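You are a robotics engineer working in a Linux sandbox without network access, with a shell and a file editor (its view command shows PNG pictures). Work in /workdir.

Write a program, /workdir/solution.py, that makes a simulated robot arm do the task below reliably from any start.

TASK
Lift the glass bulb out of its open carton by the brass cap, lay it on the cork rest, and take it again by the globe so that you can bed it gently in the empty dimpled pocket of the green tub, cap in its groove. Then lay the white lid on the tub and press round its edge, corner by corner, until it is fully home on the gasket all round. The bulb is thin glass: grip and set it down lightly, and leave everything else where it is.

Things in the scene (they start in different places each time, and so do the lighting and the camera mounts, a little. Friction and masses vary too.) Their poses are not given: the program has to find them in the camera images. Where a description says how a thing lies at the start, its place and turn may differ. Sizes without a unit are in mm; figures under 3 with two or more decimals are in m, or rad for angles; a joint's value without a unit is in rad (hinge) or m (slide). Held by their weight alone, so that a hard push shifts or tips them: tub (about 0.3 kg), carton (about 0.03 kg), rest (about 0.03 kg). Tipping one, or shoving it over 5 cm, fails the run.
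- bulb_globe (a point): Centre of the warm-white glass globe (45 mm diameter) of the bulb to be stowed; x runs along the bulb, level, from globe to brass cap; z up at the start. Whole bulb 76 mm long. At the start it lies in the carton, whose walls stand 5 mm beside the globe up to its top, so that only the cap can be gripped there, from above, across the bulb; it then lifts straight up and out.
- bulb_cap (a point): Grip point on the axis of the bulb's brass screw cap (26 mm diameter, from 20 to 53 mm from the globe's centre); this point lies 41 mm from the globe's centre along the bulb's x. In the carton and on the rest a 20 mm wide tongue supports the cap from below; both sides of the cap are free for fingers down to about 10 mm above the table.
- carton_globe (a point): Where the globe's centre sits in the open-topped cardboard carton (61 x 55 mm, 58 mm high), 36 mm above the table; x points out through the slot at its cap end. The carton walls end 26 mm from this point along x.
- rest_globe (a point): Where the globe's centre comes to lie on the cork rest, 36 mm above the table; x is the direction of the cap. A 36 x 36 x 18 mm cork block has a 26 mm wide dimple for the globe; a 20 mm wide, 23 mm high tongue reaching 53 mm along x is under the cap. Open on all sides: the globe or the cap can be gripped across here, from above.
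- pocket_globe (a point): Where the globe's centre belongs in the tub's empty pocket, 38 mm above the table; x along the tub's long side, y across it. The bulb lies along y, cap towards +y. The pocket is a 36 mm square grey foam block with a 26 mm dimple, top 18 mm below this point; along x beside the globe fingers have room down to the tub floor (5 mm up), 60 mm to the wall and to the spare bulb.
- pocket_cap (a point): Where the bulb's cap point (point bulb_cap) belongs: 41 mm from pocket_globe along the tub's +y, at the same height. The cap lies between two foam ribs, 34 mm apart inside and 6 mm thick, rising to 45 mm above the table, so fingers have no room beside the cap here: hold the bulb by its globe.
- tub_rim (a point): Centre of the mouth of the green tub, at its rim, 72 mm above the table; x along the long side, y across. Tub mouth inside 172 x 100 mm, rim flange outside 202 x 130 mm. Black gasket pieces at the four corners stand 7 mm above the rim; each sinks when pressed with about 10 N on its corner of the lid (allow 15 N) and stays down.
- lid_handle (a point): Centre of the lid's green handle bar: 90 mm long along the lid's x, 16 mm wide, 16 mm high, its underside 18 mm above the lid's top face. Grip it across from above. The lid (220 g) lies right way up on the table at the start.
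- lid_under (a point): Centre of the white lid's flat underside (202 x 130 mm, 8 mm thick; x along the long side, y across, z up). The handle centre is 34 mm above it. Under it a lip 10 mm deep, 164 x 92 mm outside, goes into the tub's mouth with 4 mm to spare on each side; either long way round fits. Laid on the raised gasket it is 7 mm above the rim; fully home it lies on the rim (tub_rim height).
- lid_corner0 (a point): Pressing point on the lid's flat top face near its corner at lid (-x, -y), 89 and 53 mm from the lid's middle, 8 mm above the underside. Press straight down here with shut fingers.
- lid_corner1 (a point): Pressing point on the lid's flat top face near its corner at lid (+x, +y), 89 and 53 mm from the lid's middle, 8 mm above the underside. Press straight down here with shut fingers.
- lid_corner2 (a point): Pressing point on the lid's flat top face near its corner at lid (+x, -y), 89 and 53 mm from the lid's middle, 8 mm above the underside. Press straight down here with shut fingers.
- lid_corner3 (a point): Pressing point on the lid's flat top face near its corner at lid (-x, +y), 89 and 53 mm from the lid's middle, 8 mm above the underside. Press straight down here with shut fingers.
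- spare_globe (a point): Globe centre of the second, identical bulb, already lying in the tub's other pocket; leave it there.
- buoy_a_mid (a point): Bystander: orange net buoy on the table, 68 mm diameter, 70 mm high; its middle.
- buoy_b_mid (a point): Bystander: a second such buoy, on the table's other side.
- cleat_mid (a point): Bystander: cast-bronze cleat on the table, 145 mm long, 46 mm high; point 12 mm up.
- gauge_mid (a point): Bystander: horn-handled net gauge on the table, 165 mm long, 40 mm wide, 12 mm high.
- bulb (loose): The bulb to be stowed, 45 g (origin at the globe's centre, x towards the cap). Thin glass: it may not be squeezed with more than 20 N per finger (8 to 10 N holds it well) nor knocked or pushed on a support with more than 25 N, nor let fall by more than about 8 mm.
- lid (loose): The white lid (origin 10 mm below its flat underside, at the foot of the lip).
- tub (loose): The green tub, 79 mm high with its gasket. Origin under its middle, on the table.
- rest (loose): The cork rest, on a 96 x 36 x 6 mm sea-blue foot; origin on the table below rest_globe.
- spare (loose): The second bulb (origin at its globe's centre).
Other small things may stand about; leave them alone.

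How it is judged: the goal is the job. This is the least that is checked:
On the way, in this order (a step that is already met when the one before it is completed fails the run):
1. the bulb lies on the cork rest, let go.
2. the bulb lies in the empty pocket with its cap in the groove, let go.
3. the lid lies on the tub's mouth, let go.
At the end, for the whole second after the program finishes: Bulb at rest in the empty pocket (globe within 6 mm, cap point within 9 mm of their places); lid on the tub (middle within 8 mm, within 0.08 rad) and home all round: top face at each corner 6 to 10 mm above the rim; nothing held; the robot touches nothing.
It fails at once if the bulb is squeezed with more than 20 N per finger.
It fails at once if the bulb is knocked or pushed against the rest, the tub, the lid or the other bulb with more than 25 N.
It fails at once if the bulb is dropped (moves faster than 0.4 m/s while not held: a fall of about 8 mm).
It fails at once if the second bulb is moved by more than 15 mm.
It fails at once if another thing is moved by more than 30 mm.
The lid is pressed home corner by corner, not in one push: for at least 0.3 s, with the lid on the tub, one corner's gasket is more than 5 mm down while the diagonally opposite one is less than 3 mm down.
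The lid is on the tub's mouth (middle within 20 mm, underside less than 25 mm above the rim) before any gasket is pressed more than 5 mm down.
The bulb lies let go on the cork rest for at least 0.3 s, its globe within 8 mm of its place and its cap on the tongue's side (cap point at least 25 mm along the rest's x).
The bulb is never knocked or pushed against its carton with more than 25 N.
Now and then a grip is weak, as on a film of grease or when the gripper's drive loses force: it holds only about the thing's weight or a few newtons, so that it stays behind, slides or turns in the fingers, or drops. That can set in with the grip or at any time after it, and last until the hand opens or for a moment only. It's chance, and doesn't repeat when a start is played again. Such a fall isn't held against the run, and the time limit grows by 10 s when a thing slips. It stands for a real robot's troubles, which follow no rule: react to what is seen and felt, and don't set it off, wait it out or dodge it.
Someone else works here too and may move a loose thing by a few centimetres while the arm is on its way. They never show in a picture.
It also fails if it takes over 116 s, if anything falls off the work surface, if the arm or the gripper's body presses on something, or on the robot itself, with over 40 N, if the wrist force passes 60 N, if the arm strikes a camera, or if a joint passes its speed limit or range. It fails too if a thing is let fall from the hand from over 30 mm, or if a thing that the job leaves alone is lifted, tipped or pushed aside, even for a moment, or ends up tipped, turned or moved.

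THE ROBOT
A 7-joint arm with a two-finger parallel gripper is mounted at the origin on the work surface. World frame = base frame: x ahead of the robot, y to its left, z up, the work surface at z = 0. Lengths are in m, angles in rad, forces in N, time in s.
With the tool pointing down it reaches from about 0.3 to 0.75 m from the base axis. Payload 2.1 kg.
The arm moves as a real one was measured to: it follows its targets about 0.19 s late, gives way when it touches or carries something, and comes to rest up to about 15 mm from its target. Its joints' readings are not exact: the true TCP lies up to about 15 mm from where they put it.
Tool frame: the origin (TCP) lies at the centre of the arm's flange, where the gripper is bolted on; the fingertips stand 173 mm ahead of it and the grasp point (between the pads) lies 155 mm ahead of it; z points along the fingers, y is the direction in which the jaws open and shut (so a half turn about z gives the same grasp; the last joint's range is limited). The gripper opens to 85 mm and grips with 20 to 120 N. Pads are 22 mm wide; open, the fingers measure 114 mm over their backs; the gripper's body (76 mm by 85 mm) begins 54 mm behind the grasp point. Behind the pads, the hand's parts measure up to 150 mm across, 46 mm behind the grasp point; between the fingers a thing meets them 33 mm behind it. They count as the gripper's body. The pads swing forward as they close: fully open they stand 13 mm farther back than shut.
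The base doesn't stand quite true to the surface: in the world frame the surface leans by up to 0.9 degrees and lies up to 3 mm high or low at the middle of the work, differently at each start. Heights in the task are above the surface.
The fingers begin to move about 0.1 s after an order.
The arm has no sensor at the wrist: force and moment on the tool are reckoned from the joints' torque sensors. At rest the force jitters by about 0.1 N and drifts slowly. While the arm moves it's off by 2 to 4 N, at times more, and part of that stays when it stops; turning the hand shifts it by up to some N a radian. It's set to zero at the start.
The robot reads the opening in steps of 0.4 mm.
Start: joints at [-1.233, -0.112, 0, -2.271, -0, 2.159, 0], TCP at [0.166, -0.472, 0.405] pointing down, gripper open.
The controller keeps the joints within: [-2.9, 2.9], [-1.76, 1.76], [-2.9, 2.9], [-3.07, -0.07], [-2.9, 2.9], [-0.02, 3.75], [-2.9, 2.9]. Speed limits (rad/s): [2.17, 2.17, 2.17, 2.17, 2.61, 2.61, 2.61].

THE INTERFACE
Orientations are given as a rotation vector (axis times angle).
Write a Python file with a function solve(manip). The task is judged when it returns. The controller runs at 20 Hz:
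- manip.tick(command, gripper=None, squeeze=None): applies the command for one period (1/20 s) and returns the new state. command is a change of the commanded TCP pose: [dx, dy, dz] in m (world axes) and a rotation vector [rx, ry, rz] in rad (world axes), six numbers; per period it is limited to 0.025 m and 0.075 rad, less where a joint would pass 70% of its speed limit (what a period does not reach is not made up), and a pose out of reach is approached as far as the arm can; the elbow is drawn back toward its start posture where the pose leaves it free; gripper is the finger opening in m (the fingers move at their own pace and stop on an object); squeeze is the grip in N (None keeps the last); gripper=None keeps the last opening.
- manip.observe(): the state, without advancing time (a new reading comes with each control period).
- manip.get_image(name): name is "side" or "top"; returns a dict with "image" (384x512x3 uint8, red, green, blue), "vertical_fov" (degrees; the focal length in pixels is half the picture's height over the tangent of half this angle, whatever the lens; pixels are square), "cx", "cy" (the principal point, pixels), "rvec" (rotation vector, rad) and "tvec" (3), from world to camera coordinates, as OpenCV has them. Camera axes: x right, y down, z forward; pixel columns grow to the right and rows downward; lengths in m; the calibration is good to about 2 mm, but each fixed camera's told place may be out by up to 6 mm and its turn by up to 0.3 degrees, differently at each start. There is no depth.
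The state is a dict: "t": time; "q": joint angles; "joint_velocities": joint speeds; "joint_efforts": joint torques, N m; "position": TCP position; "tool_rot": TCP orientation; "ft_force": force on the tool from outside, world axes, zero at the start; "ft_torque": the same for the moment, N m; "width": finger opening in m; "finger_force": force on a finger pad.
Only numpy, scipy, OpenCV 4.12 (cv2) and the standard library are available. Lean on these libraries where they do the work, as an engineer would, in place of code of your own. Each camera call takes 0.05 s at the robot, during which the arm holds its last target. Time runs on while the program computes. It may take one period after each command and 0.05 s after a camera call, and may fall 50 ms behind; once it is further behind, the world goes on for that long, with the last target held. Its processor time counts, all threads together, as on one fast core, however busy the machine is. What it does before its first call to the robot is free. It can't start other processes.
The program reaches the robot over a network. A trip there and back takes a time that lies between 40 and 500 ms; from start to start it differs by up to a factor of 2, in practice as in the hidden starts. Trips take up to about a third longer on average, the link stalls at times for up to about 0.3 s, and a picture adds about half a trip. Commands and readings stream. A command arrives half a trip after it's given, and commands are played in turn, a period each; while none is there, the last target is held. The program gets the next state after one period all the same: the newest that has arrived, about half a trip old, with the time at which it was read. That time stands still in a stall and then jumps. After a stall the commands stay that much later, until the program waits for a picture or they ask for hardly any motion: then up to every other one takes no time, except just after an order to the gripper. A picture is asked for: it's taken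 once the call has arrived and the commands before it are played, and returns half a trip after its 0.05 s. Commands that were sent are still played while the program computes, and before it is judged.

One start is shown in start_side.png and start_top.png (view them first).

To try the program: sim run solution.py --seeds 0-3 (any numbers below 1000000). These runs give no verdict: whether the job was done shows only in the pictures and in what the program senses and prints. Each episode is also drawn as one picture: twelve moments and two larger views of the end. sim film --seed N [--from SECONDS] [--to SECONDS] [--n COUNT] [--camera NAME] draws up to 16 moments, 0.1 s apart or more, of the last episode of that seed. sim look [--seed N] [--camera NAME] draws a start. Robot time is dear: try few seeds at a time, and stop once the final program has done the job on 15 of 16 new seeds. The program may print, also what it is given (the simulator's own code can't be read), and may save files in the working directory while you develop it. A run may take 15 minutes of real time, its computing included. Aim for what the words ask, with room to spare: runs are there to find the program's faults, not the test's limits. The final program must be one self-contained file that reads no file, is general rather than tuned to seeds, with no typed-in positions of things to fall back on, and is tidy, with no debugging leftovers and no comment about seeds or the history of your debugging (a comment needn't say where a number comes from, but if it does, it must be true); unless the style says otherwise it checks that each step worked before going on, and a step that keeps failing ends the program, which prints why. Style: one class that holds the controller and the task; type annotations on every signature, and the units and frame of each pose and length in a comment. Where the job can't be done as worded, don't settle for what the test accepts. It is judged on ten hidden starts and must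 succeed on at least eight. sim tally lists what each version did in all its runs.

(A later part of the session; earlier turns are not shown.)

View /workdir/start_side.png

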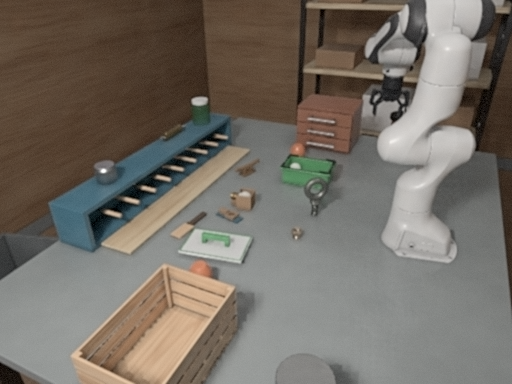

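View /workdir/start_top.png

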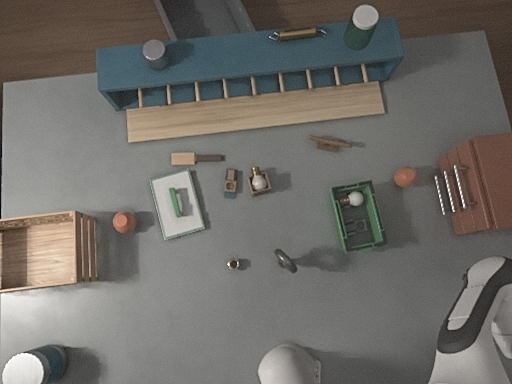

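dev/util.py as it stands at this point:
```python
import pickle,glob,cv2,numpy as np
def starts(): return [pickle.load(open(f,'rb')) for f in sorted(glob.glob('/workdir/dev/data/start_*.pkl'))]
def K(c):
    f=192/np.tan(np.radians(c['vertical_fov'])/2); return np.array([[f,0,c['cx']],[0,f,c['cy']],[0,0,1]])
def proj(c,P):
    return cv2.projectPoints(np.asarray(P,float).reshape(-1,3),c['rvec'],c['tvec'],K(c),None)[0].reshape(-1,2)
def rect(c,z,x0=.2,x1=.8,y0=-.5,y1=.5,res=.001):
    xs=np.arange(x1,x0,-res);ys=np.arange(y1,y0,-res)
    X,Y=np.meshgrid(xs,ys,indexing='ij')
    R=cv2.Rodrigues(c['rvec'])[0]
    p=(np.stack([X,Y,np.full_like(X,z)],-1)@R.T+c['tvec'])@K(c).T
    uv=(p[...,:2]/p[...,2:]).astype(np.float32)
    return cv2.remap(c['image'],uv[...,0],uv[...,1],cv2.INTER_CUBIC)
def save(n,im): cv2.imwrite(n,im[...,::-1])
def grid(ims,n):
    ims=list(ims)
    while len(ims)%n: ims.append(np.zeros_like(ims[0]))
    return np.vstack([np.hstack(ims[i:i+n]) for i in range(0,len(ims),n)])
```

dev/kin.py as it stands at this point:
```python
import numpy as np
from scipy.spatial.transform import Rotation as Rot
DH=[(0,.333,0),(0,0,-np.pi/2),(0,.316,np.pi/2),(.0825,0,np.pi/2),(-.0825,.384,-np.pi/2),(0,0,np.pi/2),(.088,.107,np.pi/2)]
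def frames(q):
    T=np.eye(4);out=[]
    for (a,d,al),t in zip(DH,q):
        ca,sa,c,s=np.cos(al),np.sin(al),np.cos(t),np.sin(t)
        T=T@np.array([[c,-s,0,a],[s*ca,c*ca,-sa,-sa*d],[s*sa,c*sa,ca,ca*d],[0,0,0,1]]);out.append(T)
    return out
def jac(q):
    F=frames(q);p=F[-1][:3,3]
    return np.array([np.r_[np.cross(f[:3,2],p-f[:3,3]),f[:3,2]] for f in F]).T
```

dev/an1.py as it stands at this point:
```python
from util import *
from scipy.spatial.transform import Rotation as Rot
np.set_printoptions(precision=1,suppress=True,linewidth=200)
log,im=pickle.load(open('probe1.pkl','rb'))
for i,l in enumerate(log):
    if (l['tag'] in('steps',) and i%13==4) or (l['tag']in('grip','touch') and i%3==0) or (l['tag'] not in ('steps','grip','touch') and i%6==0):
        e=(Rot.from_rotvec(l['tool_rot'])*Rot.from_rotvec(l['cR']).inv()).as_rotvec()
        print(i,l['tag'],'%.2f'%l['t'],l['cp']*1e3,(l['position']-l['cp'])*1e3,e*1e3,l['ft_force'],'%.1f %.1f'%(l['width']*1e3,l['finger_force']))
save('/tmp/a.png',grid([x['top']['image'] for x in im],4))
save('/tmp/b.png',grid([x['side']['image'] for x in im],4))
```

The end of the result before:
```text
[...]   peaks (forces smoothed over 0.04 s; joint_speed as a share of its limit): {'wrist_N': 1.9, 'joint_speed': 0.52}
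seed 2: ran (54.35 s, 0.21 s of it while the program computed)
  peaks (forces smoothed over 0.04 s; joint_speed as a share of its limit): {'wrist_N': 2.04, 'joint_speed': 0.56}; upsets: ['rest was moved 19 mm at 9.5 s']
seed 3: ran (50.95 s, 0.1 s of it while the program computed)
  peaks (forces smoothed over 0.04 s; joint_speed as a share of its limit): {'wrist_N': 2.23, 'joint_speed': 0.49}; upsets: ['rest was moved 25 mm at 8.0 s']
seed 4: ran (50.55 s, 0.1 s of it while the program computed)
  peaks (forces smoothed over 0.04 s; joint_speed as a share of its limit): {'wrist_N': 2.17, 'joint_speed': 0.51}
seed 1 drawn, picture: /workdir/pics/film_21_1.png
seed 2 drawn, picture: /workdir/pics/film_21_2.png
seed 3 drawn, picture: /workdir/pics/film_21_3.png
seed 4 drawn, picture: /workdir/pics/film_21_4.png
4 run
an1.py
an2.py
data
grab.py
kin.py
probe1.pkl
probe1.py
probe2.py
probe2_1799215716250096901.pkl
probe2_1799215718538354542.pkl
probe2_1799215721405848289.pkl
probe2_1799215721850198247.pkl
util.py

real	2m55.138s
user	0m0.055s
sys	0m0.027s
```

```bash
cd /workdir/dev; cat > an3.py <<'E'
from util import *
from kin import *
from scipy.optimize import least_squares
np.set_printoptions(precision=4,suppress=True,linewidth=200)
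S=starts()
D=[pickle.load(open(f,'rb')) for f in sorted(glob.glob('probe2_*.pkl'))]
q0=np.array([-1.233,-0.112,0,-2.271,0,2.159,0])
def ik(log,s0,k,mask):
    q=s0['q'].copy();out=[]
    for l in log:
        Rt=Rot.from_rotvec(l['cR']).as_matrix()
        for it in range(2):
            T=frames(q)[-1];J=jac(q);Jp=np.linalg.pinv(J)
            e=np.r_[l['cp']-T[:3,3],Rot.from_matrix(Rt@T[:3,:3].T).as_rotvec()]
            q=q+Jp@e+((np.eye(7)-Jp@J)@(k*mask*(q0-q)) if it==0 else 0)
        out.append(q)
    return np.array(out)
if __name__=='__main__':
  for log,im,s0 in D:
    print([i for i,s in enumerate(S) if np.allclose(s['top']['rvec'],im[0]['top']['rvec'])],[ (round(l['t'],1),l['position'].round(2)) for l in log if 7.9<l['t']<8.05 or 9.45<l['t']<9.55])
  log,im,s0=D[0]
  Q=np.array([l['q'] for l in log]);idx=[x['i']-1 for x in im[1:]]
  for mask in ([0,0,1,0,0,0,0],[0,0,1,0,1,0,0],[0,1,1,1,1,1,0],[0,1,1,1,0,0,0],[0,1,1,1,1,1,1]):
    for k in (.03,.04,.05):
        qc=ik(log,s0,k,np.array(mask));print(mask,k,(Q-qc)[idx].std(0))
E
python3 an3.py
```

```text
[4] [(7.9, array([ 0.62, -0.23,  0.29])), (8.0, array([ 0.62, -0.23,  0.29])), (8.0, array([ 0.62, -0.23,  0.29])), (9.5, array([ 0.63, -0.04,  0.29])), (9.5, array([ 0.62, -0.03,  0.29]))]
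[0] [(7.9, array([ 0.62, -0.21,  0.28])), (8.0, array([ 0.62, -0.21,  0.28])), (8.0, array([ 0.62, -0.21,  0.28])), (9.5, array([ 0.63, -0.09,  0.29])), (9.5, array([ 0.62, -0.08,  0.29]))]
[3] [(8.0, array([ 0.61, -0.19,  0.28])), (8.0, array([ 0.61, -0.18,  0.28])), (9.5, array([ 0.63, -0.03,  0.28]))]
[2] [(9.5, array([ 0.64, -0.11,  0.28])), (9.5, array([ 0.64, -0.1 ,  0.28]))]
[0, 0, 1, 0, 0, 0, 0] 0.03 [0.0269 0.0121 0.0274 0.0189 0.014  0.0247 0.017 ]
[0, 0, 1, 0, 0, 0, 0] 0.04 [0.0399 0.0115 0.041  0.0188 0.0154 0.0247 0.0176]
[0, 0, 1, 0, 0, 0, 0] 0.05 [0.0533 0.0112 0.0552 0.0188 0.0194 0.0247 0.0195]
[0, 0, 1, 0, 1, 0, 0] 0.03 [0.0163 0.0117 0.0163 0.0188 0.0145 0.0241 0.0172]
[0, 0, 1, 0, 1, 0, 0] 0.04 [0.0304 0.0113 0.0319 0.0187 0.0181 0.024  0.0188]
[0, 0, 1, 0, 1, 0, 0] 0.05 [0.044  0.0111 0.0463 0.0187 0.0223 0.0241 0.021 ]
[0, 1, 1, 1, 1, 1, 0] 0.03 [0.0179 0.0115 0.0185 0.0187 0.0161 0.024  0.0178]
[0, 1, 1, 1, 1, 1, 0] 0.04 [0.0338 0.0112 0.036  0.0187 0.0207 0.0239 0.02  ]
[0, 1, 1, 1, 1, 1, 0] 0.05 [0.0471 0.011  0.05   0.0187 0.0248 0.024  0.0223]
[0, 1, 1, 1, 0, 0, 0] 0.03 [0.0275 0.0117 0.0281 0.0188 0.0142 0.0245 0.017 ]
[0, 1, 1, 1, 0, 0, 0] 0.04 [0.0438 0.0113 0.0456 0.0188 0.0184 0.0246 0.0189]
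[0, 1, 1, 1, 0, 0, 0] 0.05 [0.0575 0.0111 0.0601 0.0188 0.0229 0.0247 0.0212]
[0, 1, 1, 1, 1, 1, 1] 0.03 [0.0626 0.0146 0.0671 0.0191 0.0358 0.0253 0.0287]
[0, 1, 1, 1, 1, 1, 1] 0.04 [0.0544 0.0143 0.0591 0.0191 0.0342 0.0252 0.0275]
[0, 1, 1, 1, 1, 1, 1] 0.05 [0.0512 0.0142 0.0561 0.0191 0.0338 0.0251 0.0271]
```

```bash
cd /workdir/dev; cat >> util.py <<'E'
def plot(series,fn,W=1900,H=170,names=None):
    rows=[];cols=[(0,0,0),(220,0,0),(0,130,0),(0,0,220),(200,120,0)]
    for k,ss in enumerate(series):
        im=np.full((H,W,3),255,np.uint8);lo=min(np.min(s) for s in ss);hi=max(np.max(s) for s in ss)+1e-12
        y=lambda v:(H-8-(np.asarray(v)-lo)/(hi-lo)*(H-16))
        if lo<0<hi: cv2.line(im,(0,int(y(0))),(W,int(y(0))),(190,190,190))
        for s,c in zip(ss,cols):
            cv2.polylines(im,[np.c_[np.linspace(0,W-1,len(s)),y(s)].astype(np.int32)],False,c,1,cv2.LINE_AA)
        cv2.putText(im,'%s [%.4g,%.4g]'%(names[k] if names else k,lo,hi),(3,14),0,.5,(0,0,0));im[-1]=0
        rows.append(im)
    save(fn,np.vstack(rows))
E
cat > an4.py <<'E'
from an3 import *
log,im,s0=D[0]
Q=np.array([l['q'] for l in log]);idx=[x['i']-1 for x in im[1:]]
for k in (.016,.02,.0225,.025,.028):
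  for mask in ([0,0,1,0,1,0,0],[0,1,1,1,1,1,0]):
    qc=ik(log,s0,k,np.array(mask));print(mask,k,(Q-qc)[idx].std(0))
qc=ik(log,s0,.025,np.array([0,1,1,1,1,1,0]))
print((Q-qc)[idx])
e=np.clip(Q[6:]-qc[:-6],-.05,.05);v=np.clip(np.gradient(qc,axis=0)[:-6]*20*.1,-.05,.05)
plot([[e[:,j],v[:,j]] for j in range(7)],'/tmp/a.png')
E
python3 an4.py
```

View /tmp/a.png

```text
[0, 0, 1, 0, 1, 0, 0] 0.016 [0.0477 0.0132 0.0491 0.019  0.0233 0.0247 0.0219]
[0, 1, 1, 1, 1, 1, 0] 0.016 [0.0416 0.0128 0.0425 0.0189 0.0203 0.0245 0.0203]
[0, 0, 1, 0, 1, 0, 0] 0.02 [0.0317 0.0126 0.0322 0.0189 0.0179 0.0244 0.019 ]
[0, 1, 1, 1, 1, 1, 0] 0.02 [0.0261 0.0123 0.0261 0.0188 0.0161 0.0242 0.0181]
[0, 0, 1, 0, 1, 0, 0] 0.0225 [0.0239 0.0123 0.024  0.0188 0.0158 0.0243 0.018 ]
[0, 1, 1, 1, 1, 1, 0] 0.0225 [0.0192 0.012  0.0189 0.0188 0.015  0.0241 0.0175]
[0, 0, 1, 0, 1, 0, 0] 0.025 [0.0184 0.012  0.0181 0.0188 0.0147 0.0242 0.0174]
[0, 1, 1, 1, 1, 1, 0] 0.025 [0.0154 0.0118 0.015  0.0188 0.0147 0.0241 0.0173]
[0, 0, 1, 0, 1, 0, 0] 0.028 [0.0156 0.0118 0.0153 0.0188 0.0143 0.0241 0.0172]
[0, 1, 1, 1, 1, 1, 0] 0.028 [0.0156 0.0116 0.0158 0.0187 0.0154 0.024  0.0175]
[[-0.0069 -0.0095  0.0089 -0.0051  0.0053 -0.0132  0.0111]
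 [-0.0117 -0.0105  0.013  -0.0216 -0.0115  0.029   0.0182]
 [ 0.0093  0.0253 -0.0113  0.0379 -0.0075 -0.0274 -0.0165]
 [ 0.026   0.0164 -0.0244  0.0266 -0.0125 -0.0261  0.0194]
 [ 0.0078 -0.0097 -0.007  -0.0108 -0.0212  0.0217  0.0175]
 [-0.0073  0.0002  0.0038  0.0123  0.0198 -0.0244 -0.0218]
 [-0.0095 -0.007   0.0052 -0.0164  0.0164  0.0286 -0.0226]
 [-0.0026  0.0223 -0.0019  0.0331 -0.0145 -0.0267 -0.0133]
 [ 0.0129 -0.0015 -0.0191 -0.0078  0.0178  0.0252 -0.0196]
 [ 0.0021  0.0108 -0.0022  0.0228 -0.0209 -0.0274  0.0152]
 [-0.0095  0.0075  0.0113 -0.0013  0.0143  0.0258  0.0086]
 [-0.0415  0.0086  0.0371  0.0167  0.0107 -0.0232 -0.023 ]
 [ 0.0014 -0.0025 -0.     -0.0011 -0.0085 -0.0008  0.0109]]
```

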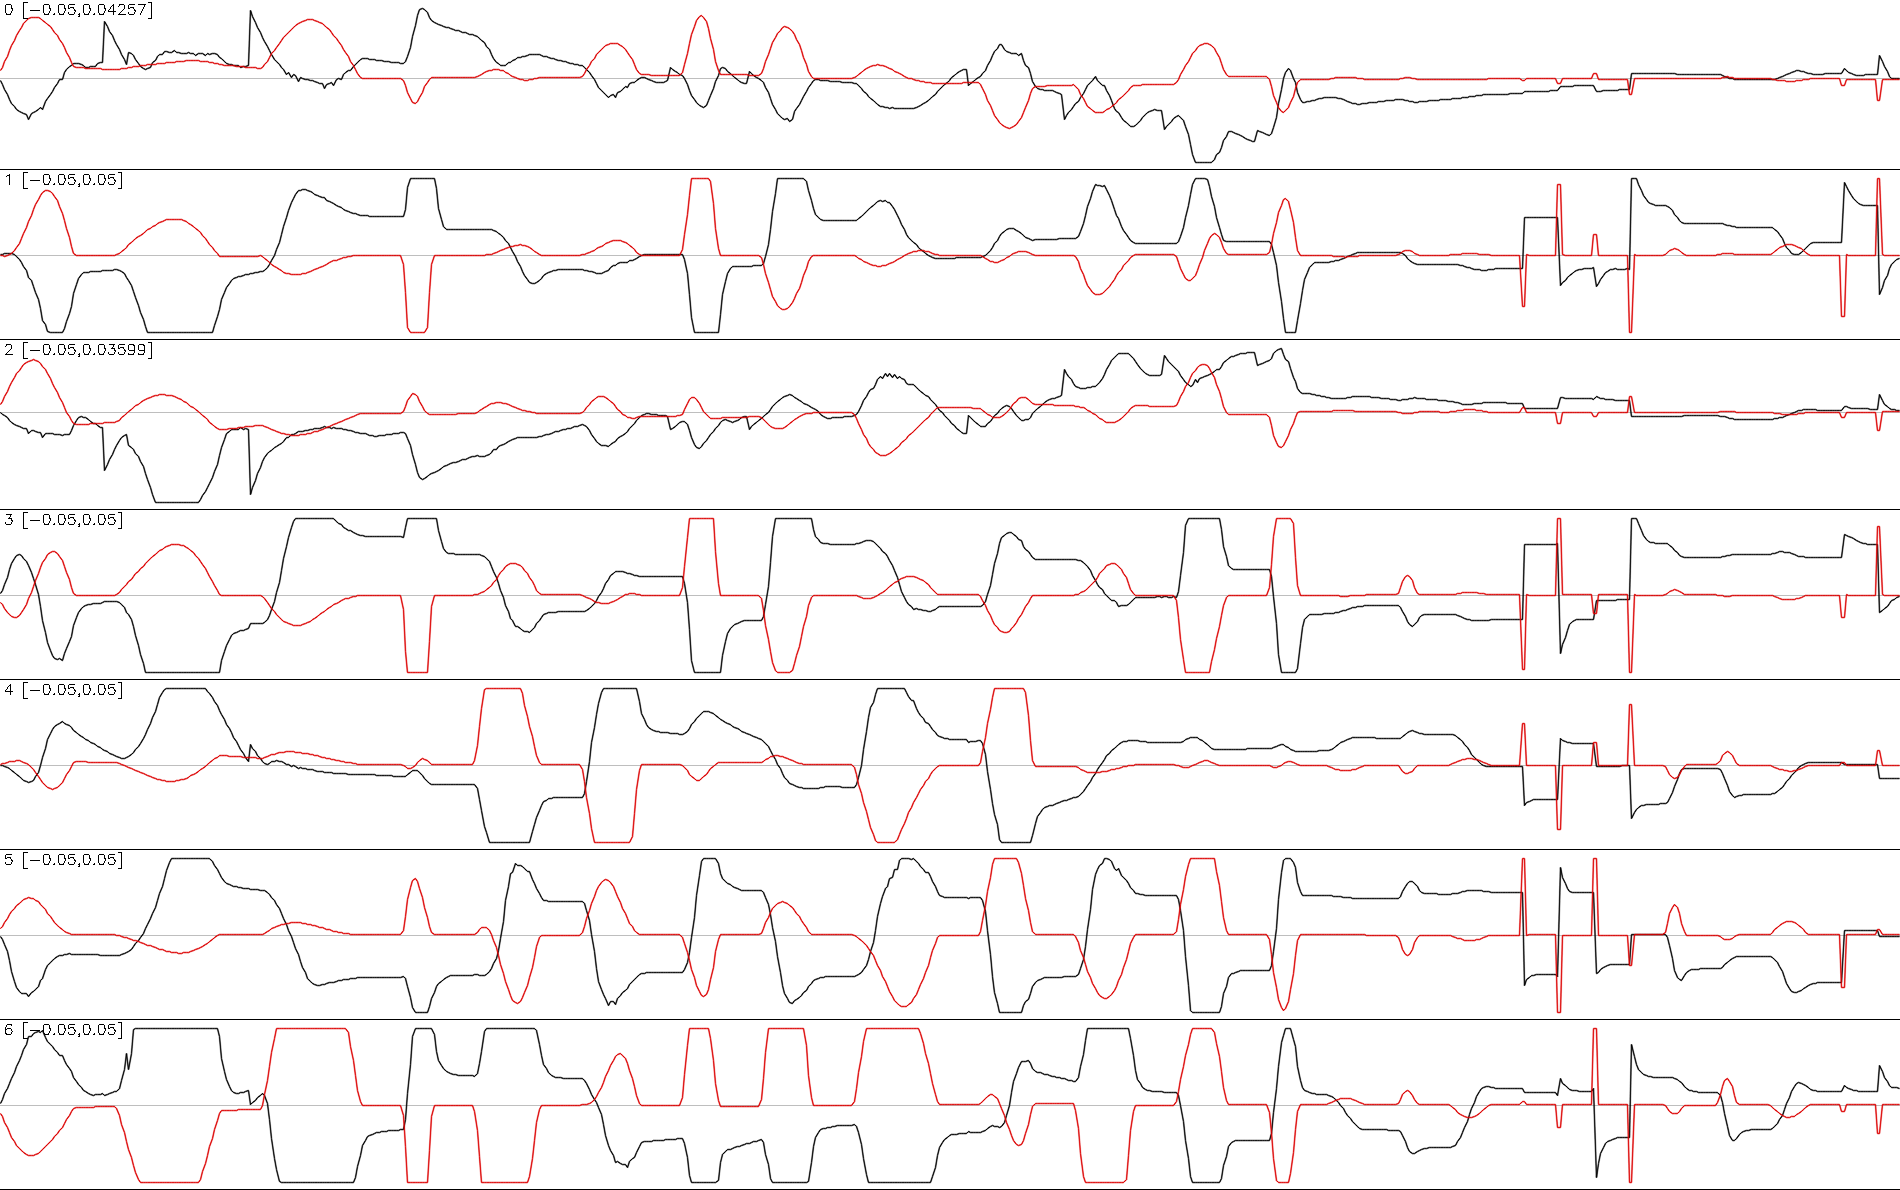

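```bash
cd /workdir/dev; cat > an5.py <<'E'
from an3 import *
from scipy.interpolate import interp1d
R=[]
for log,im,s0 in D:
    t=np.array([l['t'] for l in log]);Q=np.array([l['q'] for l in log]);V=np.array([l['joint_velocities'] for l in log])
    cp=np.array([l['cp'] for l in log]);cR=Rot.from_rotvec([l['cR'] for l in log]);p=np.array([l['position'] for l in log]);Rm=Rot.from_rotvec([l['tool_rot'] for l in log])
    dt=np.diff(t,prepend=0);bad=np.convolve((dt>.09)|(dt<.02),np.ones(9),'full')[:len(t)]>0
    from scipy.signal import savgol_filter as sg
    Vs=sg(Q,5,2,deriv=1,delta=.05,axis=0);A=sg(V,7,2,deriv=1,delta=.05,axis=0)
    J=np.array([jac(q) for q in Q])
    ok=np.where((np.abs(Vs).min(1)>.004)&~bad&(np.arange(len(t))>15))[0]
    E=np.array([np.c_[cp[ok-k]-p[ok],(cR[ok-k]*Rm[ok].inv()).as_rotvec()] for k in range(14)])
    R.append((J[ok],Vs[ok],A[ok],interp1d(np.arange(14),E,axis=0,fill_value='extrapolate')));print(len(ok))
Kq=np.array([40,30,50,25,35,25,10.]);Dq=np.array([4,6,5,5,3,2,1.])
def res(x):
    out=[];Kx=np.repeat(x[:2],3);Dx=np.repeat(x[2:4],3);F=x[4:11];Dv=x[11:18];M=x[18:25];B=x[25:32]
    for (J,V,A,E),d in zip(R,x[32:]):
        JT=J.transpose(0,2,1);Kp=JT@(Kx[:,None]*J)+np.diag(Kq)
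        tau=F*np.sign(V)+Dv*V+M*A+B+(JT@(Dx[:,None]*J)@V[...,None])[...,0]
        e=(J@np.linalg.solve(Kp,tau[...,None]))[...,0]
        out.append((E(d)-e)*[1e3,1e3,1e3,250,250,250])
    return np.vstack(out)
x0=np.r_[750,15,37,2,np.ones(7)*.6,Dq,np.ones(7)*.3,np.zeros(7),[5]*4]
r=least_squares(lambda x:res(x).ravel(),x0,loss='soft_l1',x_scale=np.maximum(np.abs(x0),.3));x=r.x
print(x[:4]);print(x[4:32].reshape(4,7));print(x[32:]);e=res(x);print(np.median(np.abs(e),0),e.std(0))
E
python3 an5.py
```

```text
81
81
53
89
[400.7035  18.7347  20.8211   1.9558]
[[ 0.6775  1.0356  1.0707  0.8489  1.0231  0.7984  0.3837]
 [ 6.0201  7.6832  4.882   4.6796  2.687   1.229   1.0101]
 [ 2.7353  0.6103  2.0478  0.219  -0.1807 -0.1267 -0.0551]
 [ 0.1162 -0.3094  0.1632 -0.568   0.108  -0.1412  0.0308]]
[5.5736 5.8509 5.1637 6.3744]
[0.4773 0.6394 0.5206 0.3708 0.3697 0.7938] [3.6427 2.1856 1.041  0.7216 0.7983 7.9372]
```

```bash
cd /workdir/dev; cat > an6.py <<'E'
from an3 import *
from scipy.interpolate import interp1d
from scipy.signal import savgol_filter as sg
Kq=np.array([40,30,50,25,35,25,10.]);Dq=np.array([4,6,5,5,3,2,1.]);Kx=np.repeat([400,15.],3);Dx=np.repeat([37,2.],3)
for (log,im,s0),d in zip(D,[5,5.3,4.7,5.9]):
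    t=np.array([l['t'] for l in log]);Q=np.array([l['q'] for l in log]);V=np.array([l['joint_velocities'] for l in log])
    cp=np.array([l['cp'] for l in log]);cR=Rot.from_rotvec([l['cR'] for l in log]);p=np.array([l['position'] for l in log]);Rm=Rot.from_rotvec([l['tool_rot'] for l in log])
    Vs=sg(Q,5,2,deriv=1,delta=.05,axis=0)
    still=np.array([i>8 and np.allclose(cp[i-7],cp[i]) for i in range(len(t))])
    rows=[[] for _ in range(7)]
    for i in np.where(still)[0]:
        J=jac(Q[i]);e=np.r_[cp[i]-p[i],(cR[i]*Rm[i].inv()).as_rotvec()];Jp=np.linalg.pinv(J);n=np.linalg.svd(J)[2][-1]
        Kp=J.T@(Kx[:,None]*J)+np.diag(Kq);Kd=J.T@(Dx[:,None]*J)+np.diag(Dq)
        tau=Kp@Jp@e-Kd@Vs[i];tn=Kq*n
        for j in (1,3,5,4,6):
            if .003<abs(Vs[i,j])<.06 and abs(tn[j])<6: rows[j].append((np.sign(Vs[i,j]),tau[j]))
        if .002<min(abs(Vs[i,[0,2]])) and max(abs(Vs[i]))<.15 and Vs[i,0]*Vs[i,2]>0: rows[0].append((np.sign(Vs[i,0]),(tau[0]*-tn[2]+tau[2]*tn[0])/(tn[0]-tn[2])))
    for j in (0,1,3,4,5,6):
        r=np.array(rows[j]).reshape(-1,2)
        print(j,[(len(r[r[:,0]==s]),np.percentile(r[r[:,0]==s,1],[20,50,80]).round(2)) for s in(-1,1) if (r[:,0]==s).any()])
    print()
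E
python3 an6.py
```

```text
0 [(8, array([-0.62, -0.33,  0.13])), (1, array([-0.5, -0.5, -0.5]))]
1 [(20, array([-1.38, -1.29, -0.93])), (45, array([0.12, 0.53, 0.79]))]
3 [(26, array([-1.82, -1.3 , -1.14])), (56, array([-0.04,  0.22,  0.33]))]
4 [(33, array([-0.81, -0.78, -0.72])), (20, array([0.93, 1.02, 1.09]))]
5 [(41, array([-0.98, -0.94, -0.85])), (45, array([0.64, 0.68, 0.72]))]
6 [(78, array([-0.29, -0.25, -0.16])), (52, array([0.32, 0.4 , 0.5 ]))]

0 [(7, array([-1.32, -0.74, -0.63])), (10, array([-0.62,  0.06,  0.43]))]
1 [(28, array([-1.29, -1.06, -0.93])), (32, array([0.1 , 0.41, 0.65]))]
3 [(38, array([-1.32, -1.25, -0.99])), (66, array([0.17, 0.26, 0.38]))]
4 [(29, array([-0.81, -0.79, -0.76])), (21, array([0.95, 0.97, 0.98]))]
5 [(48, array([-0.98, -0.94, -0.86])), (41, array([0.65, 0.67, 0.73]))]
6 [(62, array([-0.3 , -0.28, -0.25])), (56, array([0.33, 0.35, 0.41]))]

0 [(14, array([-0.96, -0.85, -0.48])), (8, array([-0.57, -0.4 ,  0.12]))]
1 [(29, array([-1.04, -0.57, -0.41])), (43, array([0.34, 0.61, 1.01]))]
3 [(34, array([-1.98, -1.35, -1.18])), (59, array([-0.41,  0.24,  0.36]))]
4 [(28, array([-0.8 , -0.79, -0.58])), (25, array([0.94, 0.97, 1.01]))]
5 [(39, array([-0.97, -0.9 , -0.6 ])), (36, array([0.64, 0.69, 1.39]))]
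6 [(67, array([-0.3 , -0.29, -0.25])), (47, array([0.34, 0.39, 0.41]))]

0 [(10, array([-0.54, -0.04,  0.6 ])), (13, array([0.52, 1.04, 1.57]))]
1 [(38, array([-1.38, -1.26, -0.82])), (65, array([0.36, 0.59, 0.95]))]
3 [(44, array([-1.33, -1.19, -1.03])), (81, array([0.09, 0.26, 0.39]))]
4 [(41, array([-0.83, -0.8 , -0.76])), (31, array([0.92, 0.96, 1.  ]))]
5 [(52, array([-0.96, -0.92, -0.87])), (41, array([0.65, 0.69, 0.78]))]
6 [(62, array([-0.31, -0.29, -0.24])), (55, array([0.35, 0.39, 0.41]))]
```

```bash
cd /workdir/dev; cat > vis.py <<'E'
from types import SimpleNamespace as Record
import cv2, numpy as np
from scipy import sparse
from scipy.spatial.transform import Rotation
SUB=4
def pose(p=(0,0,0),r=(0,0,0)):
    T=np.eye(4);T[:3,:3]=cv2.Rodrigues(np.array(r,float))[0];T[:3,3]=p;return T
def apply(T,p): return np.asarray(p)@T[:3,:3].T+T[:3,3]
def project(cam,p):
    c=apply(cam.T,p);return cam.f*c[...,:2]/c[...,2:]+cam.c
def prism(ring,shift,paint,inward=False):
    ring=np.asarray(ring,float);top=ring+shift;mid=ring.mean(0)+np.asarray(shift)/2
    polys=[ring,top]+[np.array([ring[i-1],ring[i],top[i],top[i-1]]) for i in range(len(ring))]
    out=[]
    for p in polys:
        n=np.cross(p[1]-p[0],p[2]-p[1]);n/=np.linalg.norm(n)
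        out.append((p,n*np.sign(n@(p.mean(0)-mid))*(-1 if inward else 1),paint))
    return out
def box(x0,x1,y0,y1,z0,z1,paint,inward=False):
    return prism([(x0,y0,z0),(x1,y0,z0),(x1,y1,z0),(x0,y1,z0)],(0,0,z1-z0),paint,inward)
def circle(r,n=20):
    a=np.arange(n)*2*np.pi/n;return r*np.c_[np.cos(a),np.sin(a),0*a]
def moved(faces,T): return [(apply(T,p),T[:3,:3]@n,c) for p,n,c in faces]
def ball(r,paint):
    rings=[circle(r*np.cos(a),14)+(0,0,r*np.sin(a)) for a in np.linspace(-1.57,1.57,8)]
    polys=[np.array([a[i-1],a[i],b[i],b[i-1]]) for a,b in zip(rings,rings[1:]) for i in range(14)]
    return [(p,p.mean(0)/np.linalg.norm(p.mean(0)),paint) for p in polys]
def build(faces):
    paints=sorted({f[2] for f in faces});n=np.array([f[1] for f in faces]);basis=np.zeros((len(faces)+1,4*len(paints)),np.float32)
    for i,f in enumerate(faces):
        k=4*paints.index(f[2]);basis[i+1,k:k+4]=np.r_[1,f[1]]
    ends=np.cumsum([0]+[len(f[0]) for f in faces])
    return Record(points=np.vstack([f[0] for f in faces])/1e3,ends=ends,normals=n,basis=basis,paints=paints,of=[f[2] for f in faces])
def raster(shape,cam,T,roi):
    u0,v0,w,h=roi
    eye=np.linalg.inv(cam.T@T)[:3,3]
    px=np.rint(((project(cam,apply(T,shape.points))-(u0,v0)+.5)*SUB-.5)*16).astype(np.int32)
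    ids=np.zeros((h*SUB,w*SUB),np.uint16)
    for i in np.flatnonzero(((eye-shape.points[shape.ends[:-1]])*shape.normals).sum(1)>0):
        cv2.fillConvexPoly(ids,px[shape.ends[i]:shape.ends[i+1]],int(i+1),cv2.LINE_8,4)
    cols=ids.reshape(h,SUB,w,SUB).transpose(0,2,1,3).ravel().astype(np.int32)
    return sparse.csr_matrix((np.full(cols.size,1/SUB**2,np.float32),cols,np.arange(0,cols.size+1,SUB**2,dtype=np.int32)),shape=(h*w,len(shape.basis)))
def blur(im,s): return cv2.GaussianBlur(im,(0,0),s).reshape(im.shape)
LENS={'top':[.6,.6,1.2],'side':[.85,0.,1.5]}
def lens(cam,im):
    s,k,s2=LENS[cam.name];a=blur(im,s)
    return a+k*(a-blur(a,s2)) if k else a
def window(cam,p,m):
    uv=project(cam,p);lo=np.clip(np.floor(uv.min(0))-m,0,(508,380)).astype(int);hi=np.clip(np.ceil(uv.max(0))+m+1,lo+4,(512,384)).astype(int)
    return (*lo,*(hi-lo))
def fit(shape,cam,place,x,steps,iters=8,dbg=None,free=None):
    """place(x)->T or (shape,T)"""
    x=np.array(x,float);steps=np.asarray(steps,float)
    get=(lambda x:(shape,place(x))) if shape is not None else place
    sh,T=get(x);roi=window(cam,apply(T,sh.points),7);u0,v0,w,h=roi
    I=cam.image[v0:v0+h,u0:u0+w].astype(np.float32);ok=(np.ones((h,w),np.float32) if free is None else free[v0:v0+h,u0:u0+w].astype(np.float32))
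    W=ok.copy()
    for it in range(iters):
        sh,T=get(x);C=raster(sh,cam,T,roi);raw=(C@sh.basis).reshape(h,w,-1);A=lens(cam,raw)
        solid=blur(raw[...,::4].sum(2),.8);alpha=A[...,::4].sum(2)
        out=(solid<.04)*ok;num=np.dstack([I*out[...,None],out]).astype(np.float32)
        B=blur(num,1.3)+.01*blur(num,4)+1e-5*num.mean((0,1));B=B[...,:3]/(B[...,3:]+1e-12)
        near=(solid>.004)*ok
        Y=(I-(1-alpha)[...,None]*B).reshape(-1,3);A=A.reshape(h*w,-1)
        for k in range(2):
            Aw=A*(W*near).reshape(-1,1);N=np.linalg.inv(Aw.T@A+.02*np.eye(A.shape[1]));coef=N@(Aw.T@Y);r=(Y-A@coef)
            e=(r**2).mean(1).reshape(h,w);sc=max(8.**2,3*np.median(e[near>0])) if near.any() else 64
            W=ok/(1+blur(e.astype(np.float32),.7)/sc)
        col=np.c_[sh.basis@coef,sh.basis[:,::4].sum(1)].astype(np.float32)
        def draw(x):
            s,T=get(x);m=lens(cam,(raster(s,cam,T,roi)@col).reshape(h,w,4));return (m[...,:3]-m[...,3:]*B).reshape(-1,3)
        if it<2 or it%2==0: J0=np.stack([(draw(x+d)-draw(x-d))/2 for d in np.diag(steps)],2).reshape(h*w,-1)
        wv=(W*near).reshape(-1,1);J=(J0-A@(N@(Aw.T@J0))).reshape(-1,len(x));Jw=J*np.repeat(wv,3,0)
        H=Jw.T@J/sc;d=np.linalg.solve(H+.05*np.eye(len(x)),Jw.T@r.ravel()/sc)
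        x+=np.clip(1.2*d,-3,3)*steps
        if np.abs(d).max()<.06: break
    if dbg is not None:
        M=I-r.reshape(h,w,3);dbg.append(np.clip(np.vstack([I,M,128+2*(I-M)*near[...,None]]),0,255).astype(np.uint8))
    return Record(x=x,sd=np.sqrt(np.diag(np.linalg.inv(H+1e-6*np.eye(len(x)))))*steps,rms=np.sqrt((e*near).sum()/max(near.sum(),1)),it=it,cost=(np.log1p(e/64)*near).sum()/max(near.sum(),1),colours={p:np.round(np.average(col[1:,:3],0,np.asarray(C.sum(0)).ravel()[1:]*(np.array(sh.of)==p)+1e-9)) for p in sh.paints})
def camera(name,c):
    return Record(name=name,image=c['image'],T=pose(c['tvec'],c['rvec']),f=192/np.tan(np.radians(c['vertical_fov'])/2),c=np.array([c['cx'],c['cy']]))
def bulb(p=None):
    return moved(prism(circle(13,12),(0,0,33),'brass'),pose((20,0,0),(0,np.pi/2,0)))+ball(22.9,'glass')
def lid(p):
    hx,hy=101,65;a,b=p['s0'],p['s1']
    f=box(-hx,hx,-hy,hy,10,18,'white')+box(-hx+a,hx-a,-hy+a,hy-a,17,18,'trim')[1:2]+box(-hx+b,hx-b,-hy+b,hy-b,17,18,'white')[1:2]
    for s in(-1,1): f+=box(s*p['p0'],s*p['p1'],-p['pw'],p['pw'],18,36,'green')
    return f+box(-45,45,-8,8,36,52,'green')
def rest(p):
    return box(p['f0'],p['f0']+96,-18,18,0,6,'blue')+box(p['t0'],53,-10,10,6,23,'cork')+box(-18,18,-18,18,6,18,'cork')+prism(circle(p['r'],12)+(0,0,17),(0,0,1),'hole')[1:2]+box(p['t0'],53,-10,10,18,23,'cork')
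def carton(p):
    x0,x1,y,t,s=p['x0'],p['x1'],p['y'],p['t'],p['s']
    f=box(x0+t,x1-t,-y+t,y-t,3,58,'inside',True)+box(x1,p['tx'],-10,10,0,23,'card')+moved(bulb(),pose((0,0,36)))
    f+=[q for q in box(x0,x1,-y,y,0,58,'card')[2:] if q[1][0]<.5]
    for b in((x0,x0+t,-y,y),(x0,x1,-y,-y+t),(x0,x1,y-t,y),(x1-t,x1,s,y),(x1-t,x1,-y,-s)): f+=box(*b,57,58,'card')[1:2]
    return f
def tub(p):
    t=p['t'];f=box(-86,86,-50,50,5,72,'inside',True);f[0]=(*f[0][:2],'floor')
    for x in(p['px'],p['sx']):
        y=p['py'];f+=box(x-18,x+18,y-18,y+18,5,20,'foam')+prism(circle(13,12)+(x,y,19),(0,0,1),'hole')[1:2]
        for s in(-1,1): f+=box(x+17*s,x+23*s,y+p['r0'],y+p['r1'],5,45,'foam')
    f+=moved(bulb(),pose((p['sx'],p['py'],38),(0,0,np.pi/2)))
    f+=box(-86-t,86+t,-50-t,50+t,0,72-p['ft'],'wall')[2:]+box(-101,101,-65,65,72-p['ft'],72,'green')[2:]
    for b in((-101,-86,-65,65),(86,101,-65,65),(-101,101,-65,-50),(-101,101,50,65)): f+=box(*b,71,72,'green')[1:2]
    for a in(-1,1):
        for b in(-1,1):
            f+=box(a*p['gx'],a*(86+p['g1']),b*(50+p['g0']),b*(50+p['g1']),72,79,'black')+box(a*(86+p['g0']),a*(86+p['g1']),b*p['gy'],b*(50+p['g1']),72,79,'black')
    return f
P=dict(lid=dict(s0=2,s1=6,p0=33,p1=45,pw=8),rest=dict(f0=-38,t0=22,r=13),carton=dict(x0=-30.5,x1=26,y=30.5,t=3,s=16,tx=53),tub=dict(t=3,px=-26,sx=56,py=-16,r0=28,r1=55,ft=5,gx=55,gy=25,g0=4,g1=14))
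MAKE=dict(lid=lid,rest=rest,carton=carton,tub=tub)
COL=dict(white=(1.55,1.55,1.5),trim=(.7,1,.7),green=(.55,1,.55),wall=(.5,.9,.5),inside=(.45,.6,.45),floor=(.5,.55,.5),foam=(.6,.6,.6),hole=(.7,.55,.45),black=(.3,.35,.3),blue=(.55,.75,.9),cork=(1.3,1,.8),card=(1.25,1,.8),glass=(1.55,1.55,1.5),brass=(1.1,.85,.5))
def feat(im):
    l=np.log(im+.08);return np.dstack([l.mean(2),3*(l[...,0]-l[...,2]),4*(l[...,1]-(l[...,0]+l[...,2])/2)]).astype(np.float32)
def search(shape,cam,z,n):
    res=.004;xs=np.arange(.25,.78,res);ys=np.arange(-.52,.52,res)
    G=np.stack([*np.meshgrid(xs,ys,indexing='ij'),np.full((len(xs),len(ys)),z)],-1);uv=project(cam,G).astype(np.float32)
    im=cv2.remap(cam.image,uv[...,0],uv[...,1],cv2.INTER_LINEAR).astype(np.float32);F=feat(im/np.median(im,(0,1)))
    r=int(np.linalg.norm(shape.points[:,:2],axis=1).max()/res)+3
    above=Record(T=np.array([[0,1,0,0],[1,0,0,0],[0,0,-1,100.],[0,0,0,1]]),f=100/res,c=np.array([r,r]))
    col=np.array([(1,1,1)]+[COL[p] for p in shape.of],np.float32);best=[]
    for yaw in np.arange(n)*2*np.pi/n:
        t=feat(blur((raster(shape,above,pose(r=(0,0,yaw)),(0,0,2*r+1,2*r+1))@col).reshape(2*r+1,-1,3),.7))
        _,s,_,(j,i)=cv2.minMaxLoc(cv2.matchTemplate(F,t,cv2.TM_CCOEFF_NORMED));best.append((s,xs[i+r],ys[j+r],yaw))
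    return max(best),best
def flat(x): return pose((x[0],x[1],0),(0,0,x[2]))
E
cat > v1.py <<'E'
from util import *
from vis import *
import time
cv2.setNumThreads(1)
S=starts();out={};dbg={k:[] for k in P}
for i,s in enumerate(S):
    cam=camera('top',s['top']);line=''
    for k,z in (('lid',.018),('tub',.07),('rest',.018),('carton',.05)):
        sh=build(MAKE[k](P[k]));t0=time.time();b,al=search(sh,cam,z,24);t1=time.time()
        other=max([a[0] for a in al if np.hypot(a[1]-b[1],a[2]-b[2])>.04]+[0]);flip=max([a[0] for a in al if np.cos(a[3]-b[3])<0])
        r=fit(sh,cam,flat,b[1:],[.0015,.0015,.02 if k in('lid','tub') else .05],12,dbg[k]);t2=time.time()
        line+='%s %.2f/%.2f/%.2f (%.3f %.3f %.2f) rms%.0f it%d %.0f+%.0fms | '%(k,b[0],other,flip,*r.x,r.rms,r.it,1e3*(t1-t0),1e3*(t2-t1));out[i,k]=r.x
        if i==2: print(r.colours,np.median(cam.image[130:270,130:400],(0,1)))
    print(i,line)
pickle.dump(out,open('poses.pkl','wb'))
def avg(k,z,R,i_list):
    acc=[]
    for i in i_list:
        cam=camera('top',S[i]['top']);g=np.arange(-R,R,R/240);X,Y=np.meshgrid(g,-g)
        uv=project(cam,apply(flat(out[i,k]),np.stack([X,Y,X*0+z],-1))).astype(np.float32);acc.append(cv2.remap(cam.image,uv[...,0],uv[...,1],cv2.INTER_LANCZOS4))
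    return np.clip(np.mean(acc,0)*1.3,0,255).astype(np.uint8)
a=range(16)
save('/tmp/a.png',grid([avg('lid',.018,.12,a),avg('tub',.075,.12,a),avg('tub',.03,.12,a),avg('rest',.018,.08,a),avg('carton',.055,.08,a),avg('carton',.036,.08,a)],3))
E
OMP_NUM_THREADS=1 python3 v1.py
```

View /tmp/a.png

```text
0 lid 0.66/0.29/0.66 (0.525 -0.328 4.04) rms22 it7 470+136ms | tub 0.57/0.34/0.46 (0.528 0.296 0.20) rms23 it3 402+86ms | rest 0.75/0.48/0.56 (0.415 -0.075 0.15) rms14 it3 618+23ms | carton 0.61/0.60/0.59 (0.446 -0.093 2.63) rms19 it3 694+33ms | 
1 lid 0.65/0.24/0.65 (0.441 0.284 4.59) rms16 it9 390+74ms | tub 0.54/0.25/0.46 (0.559 -0.297 6.07) rms15 it3 574+101ms | rest 0.64/0.51/0.51 (0.606 0.080 6.03) rms13 it1 730+12ms | carton 0.61/0.56/0.56 (0.514 -0.000 0.25) rms18 it3 767+38ms | 
{'green': array([ 91., 111.,  91.], dtype=float32), 'trim': array([105., 111., 103.], dtype=float32), 'white': array([192., 189., 185.], dtype=float32)} [114. 116. 115.]
{'black': array([41., 47., 41.], dtype=float32), 'brass': array([85., 72., 56.], dtype=float32), 'floor': array([46., 49., 47.], dtype=float32), 'foam': array([48., 49., 48.], dtype=float32), 'glass': array([136., 135., 128.], dtype=float32), 'green': array([65., 78., 66.], dtype=float32), 'hole': array([43., 44., 44.], dtype=float32), 'inside': array([68., 86., 69.], dtype=float32), 'wall': array([47., 50., 45.], dtype=float32)} [114. 116. 115.]
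{'blue': array([70., 77., 80.], dtype=float32), 'cork': array([133., 115., 103.], dtype=float32), 'hole': array([102.,  80.,  64.], dtype=float32)} [114. 116. 115.]
{'brass': array([75., 62., 51.], dtype=float32), 'card': array([111., 111., 111.], dtype=float32), 'glass': array([96., 94., 92.], dtype=float32), 'inside': array([102.,  94.,  88.], dtype=float32)} [114. 116. 115.]
2 lid 0.54/0.19/0.54 (0.513 0.284 3.02) rms25 it7 468+114ms | tub 0.67/0.29/0.55 (0.432 -0.207 6.10) rms16 it5 471+137ms | rest 0.75/0.53/0.54 (0.498 -0.003 -0.07) rms13 it3 736+21ms | carton 0.57/0.56/0.56 (0.648 -0.198 1.39) rms7 it3 748+30ms | 
3 lid 0.59/0.28/0.59 (0.414 -0.324 5.06) rms20 it7 431+86ms | tub 0.63/0.26/0.52 (0.548 0.249 0.04) rms24 it5 438+105ms | rest 0.65/0.53/0.51 (0.540 0.093 6.01) rms14 it5 725+30ms | carton 0.64/0.59/0.56 (0.414 0.101 -0.08) rms22 it3 735+31ms | 
4 lid 0.65/0.21/0.65 (0.510 0.238 6.14) rms27 it7 482+119ms | tub 0.66/0.26/0.56 (0.523 -0.241 6.10) rms16 it5 520+123ms | rest 0.75/0.49/0.54 (0.467 0.035 0.13) rms14 it3 711+18ms | carton 0.59/0.57/0.57 (0.616 -0.022 0.30) rms22 it3 749+123ms | 
5 lid 0.68/0.25/0.68 (0.531 -0.233 5.82) rms26 it5 424+80ms | tub 0.64/0.26/0.51 (0.501 0.171 -0.09) rms23 it11 429+170ms | rest 0.52/0.49/0.52 (0.491 0.382 1.90) rms24 it3 675+22ms | carton 0.58/0.52/0.52 (0.582 -0.001 0.23) rms19 it5 720+49ms | 
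6 lid 0.68/0.23/0.68 (0.529 0.248 3.07) rms24 it7 422+64ms | tub 0.70/0.26/0.58 (0.511 -0.253 -0.04) rms15 it7 405+130ms | rest 0.75/0.49/0.52 (0.475 0.023 0.10) rms12 it3 687+23ms | carton 0.62/0.58/0.54 (0.601 0.024 6.03) rms17 it3 676+23ms | 
7 lid 0.68/0.26/0.68 (0.477 0.307 3.76) rms28 it3 404+75ms | tub 0.62/0.27/0.50 (0.454 -0.218 0.13) rms18 it11 504+227ms | rest 0.72/0.51/0.51 (0.617 0.116 0.27) rms14 it5 756+31ms | carton 0.61/0.54/0.53 (0.663 0.272 4.84) rms6 it3 719+30ms | 
8 lid 0.63/0.26/0.63 (0.555 -0.206 5.99) rms22 it3 484+67ms | tub 0.67/0.29/0.53 (0.420 0.206 -0.11) rms22 it11 495+216ms | rest 0.73/0.50/0.52 (0.632 0.021 6.13) rms14 it5 736+27ms | carton 0.59/0.58/0.58 (0.438 0.012 0.27) rms26 it1 658+16ms | 
9 lid 0.71/0.25/0.71 (0.529 -0.249 3.33) rms20 it5 424+64ms | tub 0.63/0.27/0.50 (0.521 0.262 0.13) rms25 it9 496+181ms | rest 0.71/0.50/0.53 (0.476 0.038 6.16) rms13 it2 694+37ms | carton 0.59/0.57/0.57 (0.618 -0.010 -0.10) rms21 it7 725+45ms | 
10 lid 0.65/0.23/0.65 (0.487 0.309 5.57) rms25 it3 431+93ms | tub 0.52/0.26/0.44 (0.512 -0.301 6.06) rms19 it3 560+100ms | rest 0.74/0.51/0.52 (0.470 0.037 6.13) rms13 it3 653+25ms | carton 0.65/0.59/0.56 (0.601 0.032 -0.06) rms13 it5 639+23ms | 
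11 lid 0.64/0.23/0.64 (0.483 0.262 6.12) rms26 it7 324+73ms | tub 0.68/0.27/0.58 (0.482 -0.241 6.08) rms17 it5 373+123ms | rest 0.78/0.48/0.56 (0.450 -0.023 0.29) rms14 it2 575+20ms | carton 0.59/0.58/0.57 (0.656 0.264 4.72) rms7 it11 549+67ms | 
12 lid 0.61/0.21/0.61 (0.524 -0.251 3.04) rms22 it9 444+78ms | tub 0.62/0.30/0.50 (0.505 0.145 -0.13) rms21 it11 429+172ms | rest 0.73/0.52/0.54 (0.608 -0.114 0.09) rms14 it3 712+18ms | carton 0.58/0.56/0.54 (0.636 -0.094 3.67) rms20 it5 635+28ms | 
13 lid 0.61/0.00/0.61 (0.553 -0.298 4.66) rms16 it5 374+43ms | tub 0.62/0.29/0.48 (0.508 0.252 -0.10) rms18 it7 447+149ms | rest 0.65/0.50/0.52 (0.584 0.003 6.12) rms11 it3 674+18ms | carton 0.62/0.56/0.56 (0.475 0.066 6.10) rms18 it3 687+29ms | 
14 lid 0.69/0.22/0.69 (0.524 -0.244 3.24) rms19 it7 451+70ms | tub 0.66/0.24/0.52 (0.511 0.248 0.17) rms23 it5 431+118ms | rest 0.72/0.52/0.53 (0.611 0.039 -0.02) rms16 it3 692+25ms | carton 0.59/0.58/0.58 (0.470 -0.001 6.12) rms20 it5 730+38ms | 
15 lid 0.66/0.24/0.66 (0.448 0.282 5.56) rms21 it8 386+107ms | tub 0.65/0.24/0.52 (0.513 -0.240 6.07) rms16 it3 411+126ms | rest 0.74/0.51/0.55 (0.457 0.041 6.19) rms12 it5 692+32ms | carton 0.64/0.57/0.57 (0.524 -0.067 6.00) rms16 it3 714+29ms |
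```

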